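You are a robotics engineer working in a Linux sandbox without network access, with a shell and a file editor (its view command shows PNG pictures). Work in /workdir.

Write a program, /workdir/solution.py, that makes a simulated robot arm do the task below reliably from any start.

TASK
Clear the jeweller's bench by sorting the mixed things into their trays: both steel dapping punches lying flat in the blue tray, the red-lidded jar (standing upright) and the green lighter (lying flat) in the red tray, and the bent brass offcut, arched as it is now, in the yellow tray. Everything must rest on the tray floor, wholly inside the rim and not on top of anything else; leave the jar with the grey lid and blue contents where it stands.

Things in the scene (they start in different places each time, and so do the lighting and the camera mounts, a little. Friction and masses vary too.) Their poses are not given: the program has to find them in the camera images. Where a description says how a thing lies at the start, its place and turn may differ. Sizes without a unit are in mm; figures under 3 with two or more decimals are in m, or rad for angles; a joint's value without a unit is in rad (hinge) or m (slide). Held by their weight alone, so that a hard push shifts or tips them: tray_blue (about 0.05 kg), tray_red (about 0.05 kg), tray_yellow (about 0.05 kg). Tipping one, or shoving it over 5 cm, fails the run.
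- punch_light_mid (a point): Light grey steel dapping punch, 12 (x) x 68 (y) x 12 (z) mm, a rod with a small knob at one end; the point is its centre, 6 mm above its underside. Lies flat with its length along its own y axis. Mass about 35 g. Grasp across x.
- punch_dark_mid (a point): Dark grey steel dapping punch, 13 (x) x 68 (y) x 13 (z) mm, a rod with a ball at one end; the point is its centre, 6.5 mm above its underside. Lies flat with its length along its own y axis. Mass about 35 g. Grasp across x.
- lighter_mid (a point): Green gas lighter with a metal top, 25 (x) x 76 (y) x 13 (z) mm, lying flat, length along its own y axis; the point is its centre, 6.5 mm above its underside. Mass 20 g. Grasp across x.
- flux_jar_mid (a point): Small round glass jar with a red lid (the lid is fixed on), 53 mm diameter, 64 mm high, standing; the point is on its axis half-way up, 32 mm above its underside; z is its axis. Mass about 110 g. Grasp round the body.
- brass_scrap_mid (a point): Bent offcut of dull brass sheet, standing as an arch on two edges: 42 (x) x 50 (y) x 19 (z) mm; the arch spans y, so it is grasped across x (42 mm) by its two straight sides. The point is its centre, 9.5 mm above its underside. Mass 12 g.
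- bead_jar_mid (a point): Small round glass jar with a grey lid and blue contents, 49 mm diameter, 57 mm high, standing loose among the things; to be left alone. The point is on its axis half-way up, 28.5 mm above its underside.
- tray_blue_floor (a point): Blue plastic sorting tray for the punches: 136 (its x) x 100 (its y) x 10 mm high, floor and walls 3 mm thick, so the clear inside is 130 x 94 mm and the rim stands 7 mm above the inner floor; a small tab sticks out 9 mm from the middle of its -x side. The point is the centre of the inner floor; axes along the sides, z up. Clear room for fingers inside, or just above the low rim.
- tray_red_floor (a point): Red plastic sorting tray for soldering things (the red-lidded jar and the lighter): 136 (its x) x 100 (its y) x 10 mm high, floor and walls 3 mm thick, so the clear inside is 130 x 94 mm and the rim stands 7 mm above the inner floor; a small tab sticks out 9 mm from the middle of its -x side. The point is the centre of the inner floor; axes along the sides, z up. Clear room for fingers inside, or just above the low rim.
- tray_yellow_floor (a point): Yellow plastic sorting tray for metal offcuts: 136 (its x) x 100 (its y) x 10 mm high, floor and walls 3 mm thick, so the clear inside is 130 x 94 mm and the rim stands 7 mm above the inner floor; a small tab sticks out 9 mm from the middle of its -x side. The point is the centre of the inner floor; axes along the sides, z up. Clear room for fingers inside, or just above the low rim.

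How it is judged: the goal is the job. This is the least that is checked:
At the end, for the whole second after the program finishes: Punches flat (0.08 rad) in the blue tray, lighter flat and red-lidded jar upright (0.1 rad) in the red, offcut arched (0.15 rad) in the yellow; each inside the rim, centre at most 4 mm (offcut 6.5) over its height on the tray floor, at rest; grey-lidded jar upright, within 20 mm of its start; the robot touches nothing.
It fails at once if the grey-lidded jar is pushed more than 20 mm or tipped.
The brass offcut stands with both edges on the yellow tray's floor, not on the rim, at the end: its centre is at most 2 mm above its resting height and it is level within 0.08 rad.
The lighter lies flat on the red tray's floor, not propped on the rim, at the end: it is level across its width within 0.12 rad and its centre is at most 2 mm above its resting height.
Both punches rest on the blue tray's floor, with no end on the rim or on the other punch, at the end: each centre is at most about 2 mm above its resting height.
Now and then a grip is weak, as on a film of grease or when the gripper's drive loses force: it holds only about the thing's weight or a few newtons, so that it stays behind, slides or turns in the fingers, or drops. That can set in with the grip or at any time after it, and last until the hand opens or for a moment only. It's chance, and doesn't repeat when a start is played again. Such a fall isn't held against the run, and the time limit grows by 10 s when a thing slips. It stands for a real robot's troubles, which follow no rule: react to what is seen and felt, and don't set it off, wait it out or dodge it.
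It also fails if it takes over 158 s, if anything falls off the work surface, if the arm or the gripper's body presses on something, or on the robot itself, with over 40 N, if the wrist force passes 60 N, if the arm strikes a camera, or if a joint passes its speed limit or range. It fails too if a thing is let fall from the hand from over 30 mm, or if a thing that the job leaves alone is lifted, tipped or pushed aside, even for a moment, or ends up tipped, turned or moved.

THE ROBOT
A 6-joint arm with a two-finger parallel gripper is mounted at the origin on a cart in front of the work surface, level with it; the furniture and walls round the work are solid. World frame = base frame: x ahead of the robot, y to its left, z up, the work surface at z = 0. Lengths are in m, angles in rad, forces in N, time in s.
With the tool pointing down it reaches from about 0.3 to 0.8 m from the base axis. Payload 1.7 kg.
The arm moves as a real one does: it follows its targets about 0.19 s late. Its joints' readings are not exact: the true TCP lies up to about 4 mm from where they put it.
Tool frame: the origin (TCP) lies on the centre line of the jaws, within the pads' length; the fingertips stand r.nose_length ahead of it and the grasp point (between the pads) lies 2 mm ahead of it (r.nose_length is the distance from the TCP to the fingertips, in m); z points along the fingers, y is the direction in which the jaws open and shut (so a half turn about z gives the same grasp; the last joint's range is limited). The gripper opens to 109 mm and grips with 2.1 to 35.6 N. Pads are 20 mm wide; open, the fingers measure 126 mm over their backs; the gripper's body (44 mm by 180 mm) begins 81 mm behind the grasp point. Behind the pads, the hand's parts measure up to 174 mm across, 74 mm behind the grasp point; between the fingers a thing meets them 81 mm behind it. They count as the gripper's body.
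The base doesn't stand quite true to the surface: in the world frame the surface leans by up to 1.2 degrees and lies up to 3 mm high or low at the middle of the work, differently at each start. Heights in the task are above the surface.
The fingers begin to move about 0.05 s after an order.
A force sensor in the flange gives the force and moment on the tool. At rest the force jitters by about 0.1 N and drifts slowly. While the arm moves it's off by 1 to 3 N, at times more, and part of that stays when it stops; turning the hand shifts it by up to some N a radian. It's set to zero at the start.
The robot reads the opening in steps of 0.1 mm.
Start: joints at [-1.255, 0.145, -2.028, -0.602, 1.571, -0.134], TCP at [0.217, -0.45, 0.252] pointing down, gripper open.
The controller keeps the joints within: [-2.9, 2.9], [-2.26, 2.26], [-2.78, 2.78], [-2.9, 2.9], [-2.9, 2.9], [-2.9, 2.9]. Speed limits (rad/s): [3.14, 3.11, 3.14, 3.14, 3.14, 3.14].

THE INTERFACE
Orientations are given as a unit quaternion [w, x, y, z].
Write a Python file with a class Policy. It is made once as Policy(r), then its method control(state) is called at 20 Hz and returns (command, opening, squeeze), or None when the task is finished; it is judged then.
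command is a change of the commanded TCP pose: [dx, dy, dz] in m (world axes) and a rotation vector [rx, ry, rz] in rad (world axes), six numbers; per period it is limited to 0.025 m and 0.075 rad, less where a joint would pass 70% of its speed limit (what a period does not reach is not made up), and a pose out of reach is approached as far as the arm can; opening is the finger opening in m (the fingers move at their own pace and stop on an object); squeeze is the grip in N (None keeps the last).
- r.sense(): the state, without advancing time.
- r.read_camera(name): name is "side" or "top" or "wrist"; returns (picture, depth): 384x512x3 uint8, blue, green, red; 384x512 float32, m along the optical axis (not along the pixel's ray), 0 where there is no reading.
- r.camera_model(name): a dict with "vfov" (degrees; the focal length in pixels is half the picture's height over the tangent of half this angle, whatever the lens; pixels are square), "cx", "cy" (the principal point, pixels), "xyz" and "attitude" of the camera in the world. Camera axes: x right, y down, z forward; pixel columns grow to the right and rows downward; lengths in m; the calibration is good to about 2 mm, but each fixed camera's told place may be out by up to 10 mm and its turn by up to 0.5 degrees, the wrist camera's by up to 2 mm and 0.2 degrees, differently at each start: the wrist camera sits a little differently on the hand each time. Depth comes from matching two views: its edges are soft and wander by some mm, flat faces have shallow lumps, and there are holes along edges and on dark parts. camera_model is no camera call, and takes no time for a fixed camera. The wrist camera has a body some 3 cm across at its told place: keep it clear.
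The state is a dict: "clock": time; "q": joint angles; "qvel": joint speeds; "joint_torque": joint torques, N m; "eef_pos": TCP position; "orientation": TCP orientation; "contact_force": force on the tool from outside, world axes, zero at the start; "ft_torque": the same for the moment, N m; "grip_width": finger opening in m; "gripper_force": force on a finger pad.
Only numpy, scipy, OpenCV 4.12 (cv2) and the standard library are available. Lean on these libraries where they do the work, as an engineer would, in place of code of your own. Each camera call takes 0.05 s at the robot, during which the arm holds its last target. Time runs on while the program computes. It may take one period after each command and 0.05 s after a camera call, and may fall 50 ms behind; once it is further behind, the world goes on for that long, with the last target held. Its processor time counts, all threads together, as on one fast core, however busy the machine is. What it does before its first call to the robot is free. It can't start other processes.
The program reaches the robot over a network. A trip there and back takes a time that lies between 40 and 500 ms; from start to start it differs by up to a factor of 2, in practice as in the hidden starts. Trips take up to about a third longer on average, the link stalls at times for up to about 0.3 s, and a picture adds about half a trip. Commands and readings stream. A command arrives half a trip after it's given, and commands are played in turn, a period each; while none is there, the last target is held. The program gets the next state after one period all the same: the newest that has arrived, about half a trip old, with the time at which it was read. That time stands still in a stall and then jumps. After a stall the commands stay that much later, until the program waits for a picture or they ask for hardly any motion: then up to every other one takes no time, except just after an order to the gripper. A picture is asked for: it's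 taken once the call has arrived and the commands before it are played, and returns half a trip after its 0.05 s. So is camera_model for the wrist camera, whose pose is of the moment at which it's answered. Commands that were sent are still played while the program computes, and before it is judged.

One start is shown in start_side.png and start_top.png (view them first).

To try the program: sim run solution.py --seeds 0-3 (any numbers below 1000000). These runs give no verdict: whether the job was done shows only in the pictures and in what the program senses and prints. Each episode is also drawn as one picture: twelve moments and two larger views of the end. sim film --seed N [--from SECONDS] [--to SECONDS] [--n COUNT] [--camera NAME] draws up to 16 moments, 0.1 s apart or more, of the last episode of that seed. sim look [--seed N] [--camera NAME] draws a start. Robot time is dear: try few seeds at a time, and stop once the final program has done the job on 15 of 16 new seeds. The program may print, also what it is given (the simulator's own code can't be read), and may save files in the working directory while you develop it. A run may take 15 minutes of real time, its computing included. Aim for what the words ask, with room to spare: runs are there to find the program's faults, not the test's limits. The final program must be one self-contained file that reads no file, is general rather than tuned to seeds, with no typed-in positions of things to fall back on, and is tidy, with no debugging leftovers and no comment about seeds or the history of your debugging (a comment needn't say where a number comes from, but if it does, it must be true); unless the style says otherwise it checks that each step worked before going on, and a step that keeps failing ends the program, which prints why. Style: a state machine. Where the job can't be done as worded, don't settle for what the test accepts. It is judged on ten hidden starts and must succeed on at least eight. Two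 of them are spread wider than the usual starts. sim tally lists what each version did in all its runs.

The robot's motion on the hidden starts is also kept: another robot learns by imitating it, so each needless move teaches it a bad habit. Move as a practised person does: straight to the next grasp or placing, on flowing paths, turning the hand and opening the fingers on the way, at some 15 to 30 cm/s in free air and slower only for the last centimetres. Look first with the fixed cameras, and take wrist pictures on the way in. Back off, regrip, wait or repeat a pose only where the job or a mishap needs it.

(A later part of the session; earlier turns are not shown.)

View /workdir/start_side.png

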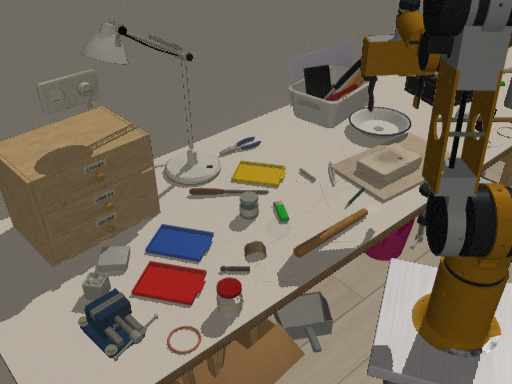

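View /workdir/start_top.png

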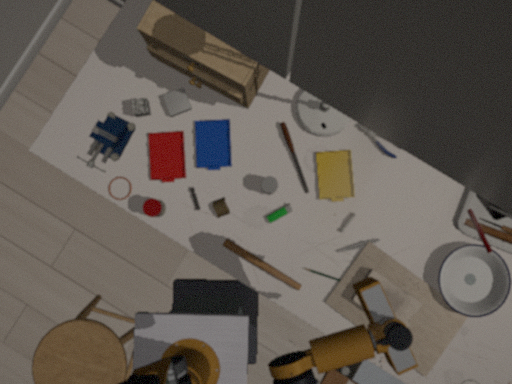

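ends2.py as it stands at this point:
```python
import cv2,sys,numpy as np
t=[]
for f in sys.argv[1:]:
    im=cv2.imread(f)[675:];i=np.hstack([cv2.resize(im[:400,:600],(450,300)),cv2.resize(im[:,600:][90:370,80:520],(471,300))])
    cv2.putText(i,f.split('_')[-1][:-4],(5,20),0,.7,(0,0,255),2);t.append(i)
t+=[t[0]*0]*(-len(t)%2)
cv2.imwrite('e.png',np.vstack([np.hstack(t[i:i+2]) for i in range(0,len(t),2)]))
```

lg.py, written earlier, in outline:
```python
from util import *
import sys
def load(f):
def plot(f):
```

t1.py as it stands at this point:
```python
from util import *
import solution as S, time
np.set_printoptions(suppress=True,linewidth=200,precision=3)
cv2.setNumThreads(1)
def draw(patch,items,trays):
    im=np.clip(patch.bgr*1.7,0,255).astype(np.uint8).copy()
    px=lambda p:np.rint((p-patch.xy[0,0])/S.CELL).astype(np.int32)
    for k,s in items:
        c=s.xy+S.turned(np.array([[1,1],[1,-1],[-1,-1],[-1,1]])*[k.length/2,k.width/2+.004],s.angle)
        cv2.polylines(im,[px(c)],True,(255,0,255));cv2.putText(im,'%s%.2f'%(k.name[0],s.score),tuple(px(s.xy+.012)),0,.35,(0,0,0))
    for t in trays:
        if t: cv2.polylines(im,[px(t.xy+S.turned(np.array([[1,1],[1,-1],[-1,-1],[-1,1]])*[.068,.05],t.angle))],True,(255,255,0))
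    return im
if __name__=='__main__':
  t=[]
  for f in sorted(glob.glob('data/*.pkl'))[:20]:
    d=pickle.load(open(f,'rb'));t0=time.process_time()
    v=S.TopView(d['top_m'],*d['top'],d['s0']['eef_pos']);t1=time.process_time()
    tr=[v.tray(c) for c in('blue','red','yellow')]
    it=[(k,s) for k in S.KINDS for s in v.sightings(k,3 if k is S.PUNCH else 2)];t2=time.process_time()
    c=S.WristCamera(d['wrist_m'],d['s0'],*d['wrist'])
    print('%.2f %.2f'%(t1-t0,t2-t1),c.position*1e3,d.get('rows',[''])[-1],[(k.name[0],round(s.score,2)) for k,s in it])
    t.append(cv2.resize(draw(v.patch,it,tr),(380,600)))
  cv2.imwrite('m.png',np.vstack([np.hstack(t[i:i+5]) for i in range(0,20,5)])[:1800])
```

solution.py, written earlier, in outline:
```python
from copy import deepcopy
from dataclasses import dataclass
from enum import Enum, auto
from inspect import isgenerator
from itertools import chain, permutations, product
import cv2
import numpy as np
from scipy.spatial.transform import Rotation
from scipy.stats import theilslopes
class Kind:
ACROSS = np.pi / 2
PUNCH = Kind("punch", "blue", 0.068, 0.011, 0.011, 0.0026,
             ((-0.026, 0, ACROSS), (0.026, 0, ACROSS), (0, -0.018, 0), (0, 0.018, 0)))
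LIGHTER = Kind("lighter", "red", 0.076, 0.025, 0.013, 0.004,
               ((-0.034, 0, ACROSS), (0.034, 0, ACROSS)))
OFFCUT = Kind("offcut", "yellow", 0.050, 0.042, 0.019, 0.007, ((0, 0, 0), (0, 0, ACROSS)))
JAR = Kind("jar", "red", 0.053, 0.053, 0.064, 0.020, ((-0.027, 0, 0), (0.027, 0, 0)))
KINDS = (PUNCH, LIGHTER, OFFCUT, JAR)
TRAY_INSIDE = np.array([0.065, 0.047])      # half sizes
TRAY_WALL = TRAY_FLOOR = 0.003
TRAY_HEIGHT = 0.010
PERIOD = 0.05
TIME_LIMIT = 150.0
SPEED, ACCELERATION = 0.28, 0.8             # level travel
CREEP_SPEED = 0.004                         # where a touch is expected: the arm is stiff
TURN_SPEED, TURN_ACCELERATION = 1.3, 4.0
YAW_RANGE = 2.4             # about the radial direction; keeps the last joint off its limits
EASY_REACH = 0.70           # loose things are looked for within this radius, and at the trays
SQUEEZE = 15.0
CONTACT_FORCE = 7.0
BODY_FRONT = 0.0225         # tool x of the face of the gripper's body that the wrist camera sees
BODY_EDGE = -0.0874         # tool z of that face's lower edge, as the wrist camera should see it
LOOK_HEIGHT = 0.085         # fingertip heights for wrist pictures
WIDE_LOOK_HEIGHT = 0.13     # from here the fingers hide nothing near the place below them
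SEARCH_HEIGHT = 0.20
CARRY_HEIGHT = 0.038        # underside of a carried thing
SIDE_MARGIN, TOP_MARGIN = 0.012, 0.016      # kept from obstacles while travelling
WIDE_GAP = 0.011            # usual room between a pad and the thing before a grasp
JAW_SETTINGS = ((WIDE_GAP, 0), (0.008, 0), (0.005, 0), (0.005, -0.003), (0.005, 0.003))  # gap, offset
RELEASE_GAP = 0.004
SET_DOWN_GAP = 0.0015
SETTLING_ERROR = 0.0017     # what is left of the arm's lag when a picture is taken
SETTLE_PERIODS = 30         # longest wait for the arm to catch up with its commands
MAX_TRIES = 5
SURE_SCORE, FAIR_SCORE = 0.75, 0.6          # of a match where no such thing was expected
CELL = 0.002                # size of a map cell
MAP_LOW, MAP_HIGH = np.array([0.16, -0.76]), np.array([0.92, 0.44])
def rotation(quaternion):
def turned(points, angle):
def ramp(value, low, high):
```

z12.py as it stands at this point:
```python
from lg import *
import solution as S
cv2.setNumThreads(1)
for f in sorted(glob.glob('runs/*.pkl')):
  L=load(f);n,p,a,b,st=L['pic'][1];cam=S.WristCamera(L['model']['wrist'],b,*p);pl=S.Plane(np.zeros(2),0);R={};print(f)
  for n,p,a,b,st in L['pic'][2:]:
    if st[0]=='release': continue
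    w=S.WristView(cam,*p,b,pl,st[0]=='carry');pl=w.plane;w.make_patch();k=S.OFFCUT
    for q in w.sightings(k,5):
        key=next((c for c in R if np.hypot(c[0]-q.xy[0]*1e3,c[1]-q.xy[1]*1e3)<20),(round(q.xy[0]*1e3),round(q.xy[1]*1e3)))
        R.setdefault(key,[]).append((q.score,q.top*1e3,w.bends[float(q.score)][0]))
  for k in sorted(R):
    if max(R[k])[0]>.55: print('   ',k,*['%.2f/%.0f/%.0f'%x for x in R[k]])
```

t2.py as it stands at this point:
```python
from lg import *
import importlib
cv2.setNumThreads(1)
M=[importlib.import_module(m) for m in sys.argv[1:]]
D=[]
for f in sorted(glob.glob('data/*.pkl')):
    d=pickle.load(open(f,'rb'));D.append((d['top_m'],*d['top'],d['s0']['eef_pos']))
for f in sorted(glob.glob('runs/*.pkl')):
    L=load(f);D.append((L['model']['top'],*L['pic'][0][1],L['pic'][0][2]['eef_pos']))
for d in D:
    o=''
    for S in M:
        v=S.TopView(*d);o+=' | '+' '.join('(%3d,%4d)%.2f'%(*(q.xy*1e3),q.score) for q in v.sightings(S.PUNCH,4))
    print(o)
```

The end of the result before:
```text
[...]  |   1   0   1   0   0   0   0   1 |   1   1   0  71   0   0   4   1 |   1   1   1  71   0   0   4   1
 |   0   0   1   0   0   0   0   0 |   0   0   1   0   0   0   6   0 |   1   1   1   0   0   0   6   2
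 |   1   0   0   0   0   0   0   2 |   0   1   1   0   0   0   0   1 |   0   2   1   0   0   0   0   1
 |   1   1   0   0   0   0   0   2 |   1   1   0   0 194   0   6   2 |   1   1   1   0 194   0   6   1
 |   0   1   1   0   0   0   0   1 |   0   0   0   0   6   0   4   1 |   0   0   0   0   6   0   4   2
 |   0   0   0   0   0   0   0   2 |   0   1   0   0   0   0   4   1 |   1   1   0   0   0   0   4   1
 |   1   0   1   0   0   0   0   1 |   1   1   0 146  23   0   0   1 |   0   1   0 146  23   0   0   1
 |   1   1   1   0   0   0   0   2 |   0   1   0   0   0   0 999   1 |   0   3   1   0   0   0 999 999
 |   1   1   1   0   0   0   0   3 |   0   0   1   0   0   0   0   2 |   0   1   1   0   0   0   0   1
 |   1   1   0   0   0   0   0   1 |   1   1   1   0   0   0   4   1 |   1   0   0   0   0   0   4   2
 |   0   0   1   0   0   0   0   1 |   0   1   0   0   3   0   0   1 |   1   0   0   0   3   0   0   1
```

```bash
cd /workdir; md5sum solution.py; sim run solution.py --seeds 301,400-406 | grep -v drawn;python ends2.py $(ls -t pics/film_*_301.png | head -1) pics/film_*_40[0-6].png
```

View /workdir/e.png

```text
ace215f9a72403b4f32c76df8665a74b  solution.py
seed 301: ran (38.43 s, 0.18 s of it while the program computed)
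  peaks (forces smoothed over 0.04 s; joint_speed as a share of its limit): {'wrist_N': 7.22, 'joint_speed': 0.55}
  printed:
      7.8 s  offcut: placed
     13.6 s  lighter: placed
     21.5 s  second punch: placed
     28.8 s  jar: placed
     35.9 s  first punch: placed
    Done: all five things are in their trays.
seed 400: ran (40.98 s, 0.35 s of it while the program computed)
  peaks (forces smoothed over 0.04 s; joint_speed as a share of its limit): {'wrist_N': 6.91, 'joint_speed': 0.46}
  printed:
      8.3 s  offcut: placed
     15.3 s  lighter: placed
     21.6 s  first punch: placed
     28.0 s  jar: placed
     28.0 s  second punch: searching
     38.5 s  second punch: placed
    Done: all five things are in their trays.
seed 401: ran (40.54 s, 0.16 s of it while the program computed)
  peaks (forces smoothed over 0.04 s; joint_speed as a share of its limit): {'wrist_N': 6.13, 'joint_speed': 0.46}
  printed:
      7.2 s  lighter: placed
     13.8 s  jar: placed
     20.5 s  offcut: placed
     27.0 s  first punch: placed
     31.9 s  second punch: slipped out of the fingers
     37.9 s  second punch: placed
    Done: all five things are in their trays.
seed 402: ran (38.25 s, 0.33 s of it while the program computed)
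  peaks (forces smoothed over 0.04 s; joint_speed as a share of its limit): {'wrist_N': 6.46, 'joint_speed': 0.43}
  printed:
      7.1 s  lighter: placed
     12.8 s  jar: placed
     19.7 s  first punch: placed
     23.3 s  second punch: slipped out of the fingers
     29.0 s  second punch: placed
     35.8 s  offcut: placed
    Done: all five things are in their trays.
seed 403: ran (41.23 s, 0.36 s of it while the program computed)
  peaks (forces smoothed over 0.04 s; joint_speed as a share of its limit): {'wrist_N': 6.55, 'joint_speed': 0.52}
  printed:
      8.0 s  lighter: placed
     15.3 s  first punch: placed
     22.6 s  jar: placed
     28.9 s  offcut: placed
     28.9 s  second punch: searching
     38.8 s  second punch: placed
    Done: all five things are in their trays.
seed 404: ran (39.48 s, 0.33 s of it while the program computed)
  peaks (forces smoothed over 0.04 s; joint_speed as a share of its limit): {'wrist_N': 6.86, 'joint_speed': 0.41}
  printed:
      6.7 s  offcut: placed
     10.5 s  lighter: slipped out of the fingers
     16.3 s  lighter: placed
     23.2 s  first punch: placed
     29.8 s  second punch: placed
     36.9 s  jar: placed
    Done: all five things are in their trays.
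seed 405: ran (38.23 s, 0.41 s of it while the program computed)
  peaks (forces smoothed over 0.04 s; joint_speed as a share of its limit): {'wrist_N': 7.19, 'joint_speed': 0.39}
  printed:
      7.1 s  first punch: placed
     13.2 s  second punch: placed
     21.1 s  lighter: placed
     28.5 s  offcut: placed
     35.8 s  jar: placed
    Done: all five things are in their trays.
seed 406: ran (41.25 s, 0.37 s of it while the program computed)
  peaks (forces smoothed over 0.04 s; joint_speed as a share of its limit): {'wrist_N': 6.68, 'joint_speed': 0.53}
  printed:
      4.6 s  lighter: slipped out of the fingers
     10.7 s  lighter: placed
     17.5 s  offcut: placed
     25.0 s  second punch: placed
     31.7 s  jar: placed
     38.8 s  first punch: placed
    Done: all five things are in their trays.
8 run
```

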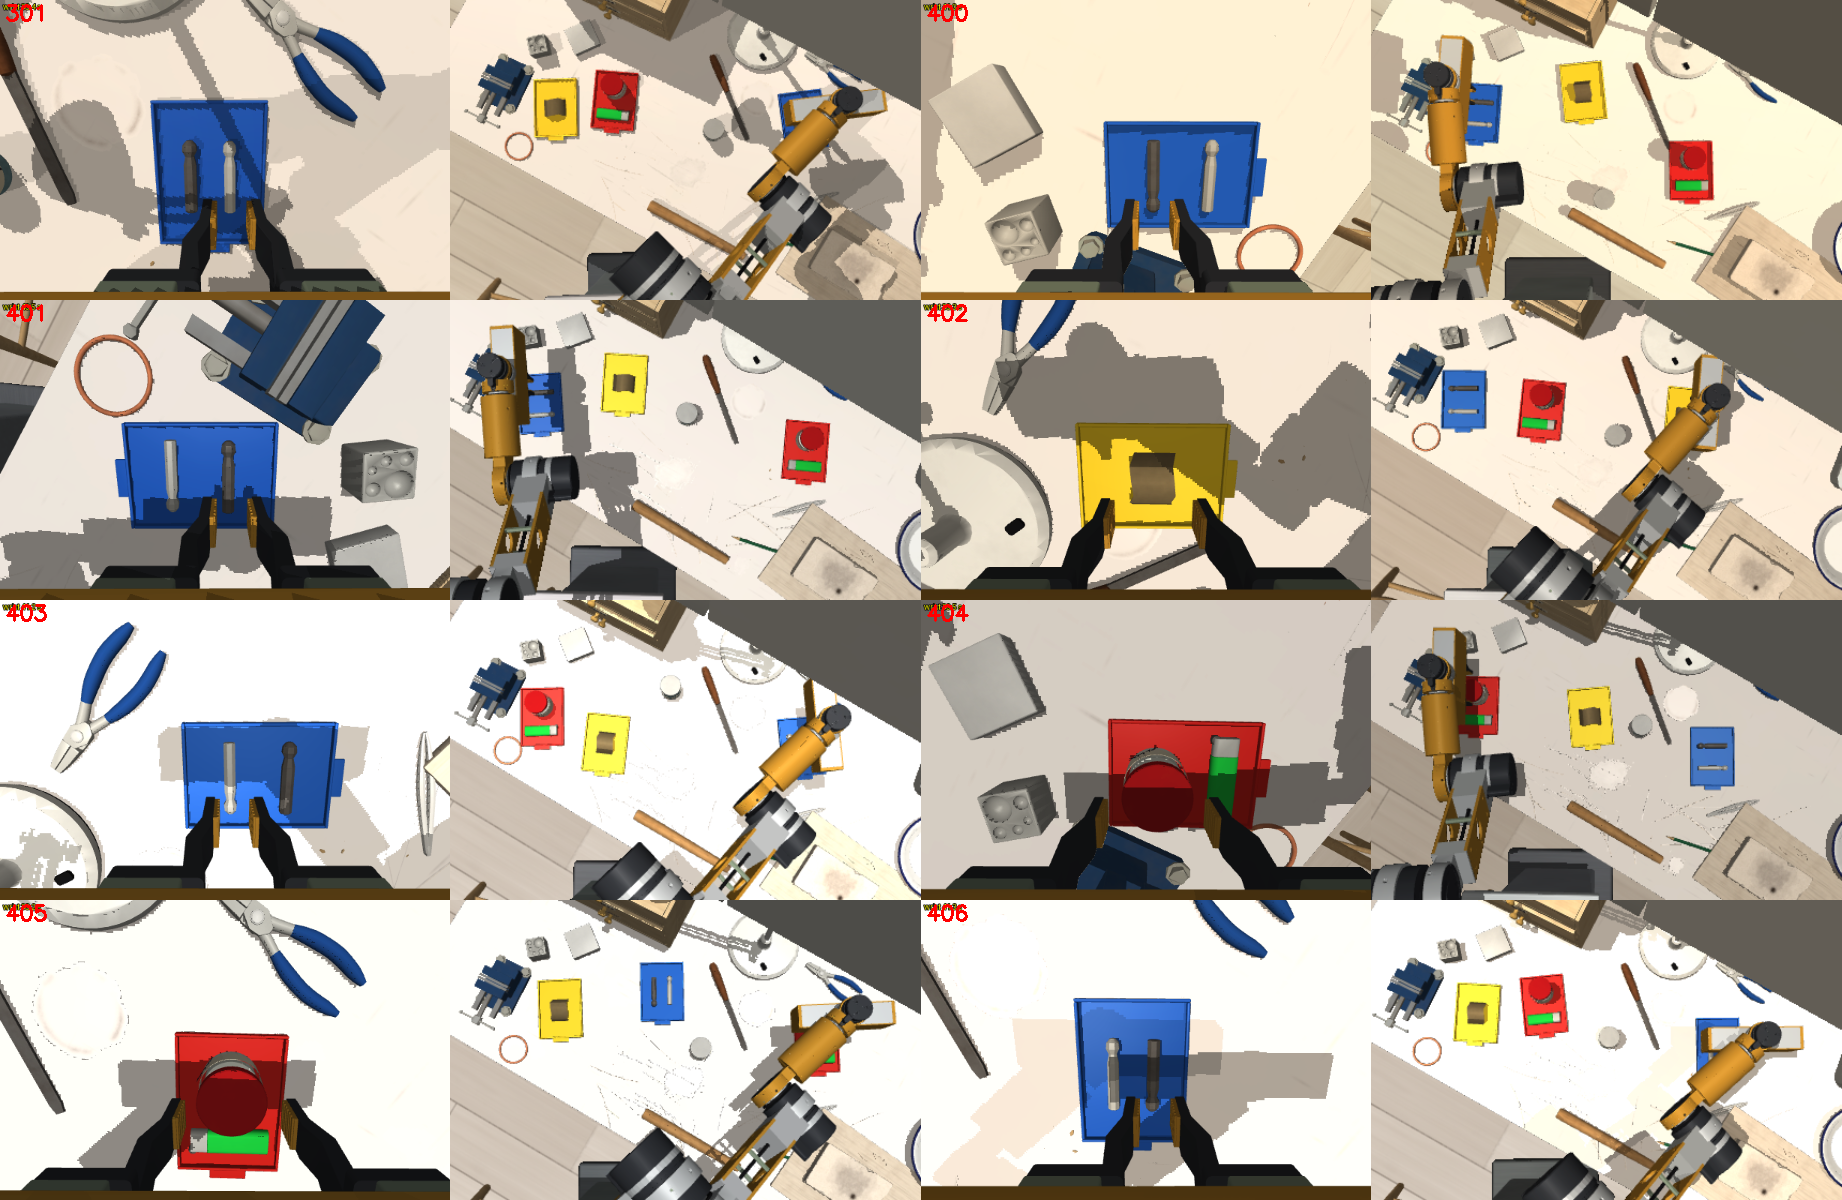

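```bash
cd /workdir; export OMP_NUM_THREADS=1 OPENBLAS_NUM_THREADS=1; cat solution.py tail.py > dev.py; sim run dev.py --seeds 400,403 | grep -e runs -e search; for f in $(ls -t runs | head -2); do python replay.py runs/$f 45 a.png | grep -i punch | cut -c1-260; done
cat > t4.py <<'E'
from lg import *
import solution as S
from t1 import draw
T=[]
for f in sorted(glob.glob('runs/*.pkl'))[-2:]:
    L=load(f);v=S.TopView(L['model']['top'],*L['pic'][0][1],L['pic'][0][2]['eef_pos']);q=v.sightings(S.PUNCH,8)
    print(' '.join('(%3d,%4d)%.2f'%(*(x.xy*1e3),x.score) for x in q));T.append(cv2.resize(draw(v.patch,[(S.PUNCH,x) for x in q],[])[80:520,:300],(750,1100)))
cv2.imwrite('m.png',np.hstack(T))
E
python t4.py
```

View /workdir/m.png

```text
    runs/r21727344.pkl
     28.5 s  second punch: searching
    runs/r21727678.pkl
     32.7 s  second punch: searching
[('first punch', (array([434., 114.]), 0.89)), ('second punch', (array([ 534., -314.]), 0.61)), ('lighter', (array([ 528., -236.]), 0.95)), ('offcut', (array([ 552., -140.]), 0.77)), ('jar', (array([ 431., -348.]), 1.0))]
2.7 punch [([593.0, -283.0], 0.55, 8.3, -0.03, 0.0), ([540.0, -263.0], 0.4, 12.3, -0.0, 0.0)] -> [('fir', [436.0, 122.0], '00'), ('sec', None, '00')]
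10.7 punch [([431.0, 121.0], 0.97, 11.4, 0.01, 0.0)] -> [('fir', [431.0, 121.0], '10'), ('sec', None, '00')]
13.1 punch [([429.0, 120.0], 1.0, 11.4, 0.01, 0.0), ([547.0, 107.0], 0.43, 14.6, 0.15, 0.0), ([547.0, 107.0], 0.37, 14.6, 0.15, 0.0)] -> [('fir', [429.0, 120.0], '10'), ('sec', None, '00')]
 19.1 s  first punch: placed
 32.7 s  second punch: searching
34.3 punch [([444.0, -154.0], 0.6, 9.6, 0.0, 0.0), ([533.0, 112.0], 0.41, 12.8, -0.19, 0.0)] -> [('fir', [493.0, -473.0], '11'), ('sec', None, '00')]
35.8 punch [([443.0, -154.0], 0.96, 9.8, 0.0, 0.0)] -> [('fir', [493.0, -473.0], '11'), ('sec', [443.0, -154.0], '10')]
37.4 punch [([442.0, -154.0], 1.0, 10.3, -0.01, 0.0)] -> [('fir', [493.0, -473.0], '11'), ('sec', [442.0, -154.0], '10')]
 42.3 s  second punch: placed
43.4 punch [([493.0, -471.0], 0.99, 14.3, 0.0, 0.0), ([544.0, -466.0], 0.94, 13.5, -0.01, 0.0), ([683.0, -488.0], 0.71, 12.0, -0.02, 0.0), ([679.0, -492.0], 0.4, 11.9, 0.0, 0.0), ([681.0, -492.0], 0.39, 11.8, 0.01, 0.0)] -> [('fir', [493.0, -471.0], '11'), ('s
[('first punch', (array([ 450., -230.]), 0.88)), ('second punch', (array([ 280., -360.]), 0.66)), ('lighter', (array([ 468., -128.]), 0.94)), ('offcut', (array([ 528., -240.]), 0.84)), ('jar', (array([487.,  -7.]), 1.0))]
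5.9 punch [([446.0, -231.0], 0.96, 10.1, 0.02, 0.0), ([596.0, -280.0], 0.49, 8.6, -0.05, 0.0), ([461.0, -163.0], 0.37, 12.0, -0.05, 0.0)] -> [('fir', [446.0, -231.0], '10'), ('sec', [278.0, -356.0], '00')]
11.3 punch [([444.0, -232.0], 0.98, 10.2, -0.0, 0.0), ([459.0, -163.0], 0.41, 12.1, -0.06, 0.0)] -> [('fir', [444.0, -232.0], '10'), ('sec', [278.0, -356.0], '00')]
14.7 punch [] -> [('fir', [444.0, -232.0], '10'), ('sec', None, '00')]
17.2 punch [([445.0, -231.0], 0.96, 10.3, 0.01, 0.0), ([599.0, -279.0], 0.46, 8.8, -0.04, 0.0)] -> [('fir', [445.0, -231.0], '10'), ('sec', None, '00')]
 22.1 s  first punch: placed
 28.5 s  second punch: searching
30.4 punch [([596.0, -281.0], 0.44, 8.5, -0.04, 0.0), ([283.0, -460.0], 0.4, 9.1, 0.0, 0.0), ([258.0, -442.0], 0.4, 9.1, -0.01, 0.0), ([405.0, -393.0], 0.39, 14.1, -0.08, 0.0), ([244.0, -433.0], 0.37, 8.9, -0.02, 0.0)] -> [('fir', [562.0, 130.0], '11'), ('sec'
31.5 punch [([238.0, -428.0], 0.39, 8.8, -0.01, 0.0), ([282.0, -460.0], 0.39, 8.7, -0.01, 0.0), ([296.0, -468.0], 0.37, 8.7, 0.01, 0.0), ([417.0, -396.0], 0.37, 14.9, 0.08, 0.0), ([205.0, -411.0], 0.37, 9.0, 0.01, 0.0)] -> [('fir', [562.0, 130.0], '11'), ('sec
33.1 punch [([564.0, 131.0], 0.99, 12.4, 0.01, 0.0), ([563.0, 27.0], 0.89, 11.1, -0.01, 0.0), ([601.0, -278.0], 0.48, 9.0, -0.05, 0.0)] -> [('fir', [564.0, 131.0], '11'), ('sec', [563.0, 27.0], '10')]
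34.5 punch [([561.0, 27.0], 0.97, 11.4, 0.0, 0.0), ([563.0, 130.0], 0.92, 13.1, 0.01, 0.0), ([740.0, 65.0], 0.48, 20.5, 0.0, 0.0)] -> [('fir', [564.0, 131.0], '11'), ('sec', [561.0, 27.0], '10')]
 38.8 s  second punch: placed
39.9 punch [([561.0, 129.0], 1.0, 13.2, -0.01, 0.0), ([613.0, 124.0], 0.98, 14.4, -0.0, 0.0), ([739.0, 57.0], 0.39, 20.6, 0.0, 0.0), ([759.0, 67.0], 0.38, 20.5, -0.0, 0.0), ([769.0, 69.0], 0.36, 20.4, -0.01, 0.0)] -> [('fir', [561.0, 129.0], '11'), ('sec', [61
(449,-229)0.88 (280,-360)0.66 (568,  24)0.63 (352,-436)0.62 (408,  95)0.59 (548,-304)0.54 (590,-286)0.53 (262,-182)0.53
(434, 113)0.89 (534,-314)0.61 (440,-164)0.60 (256,-464)0.55 (160,-456)0.55 (580,-296)0.53 (274,-366)0.52 (258,-410)0.47
```

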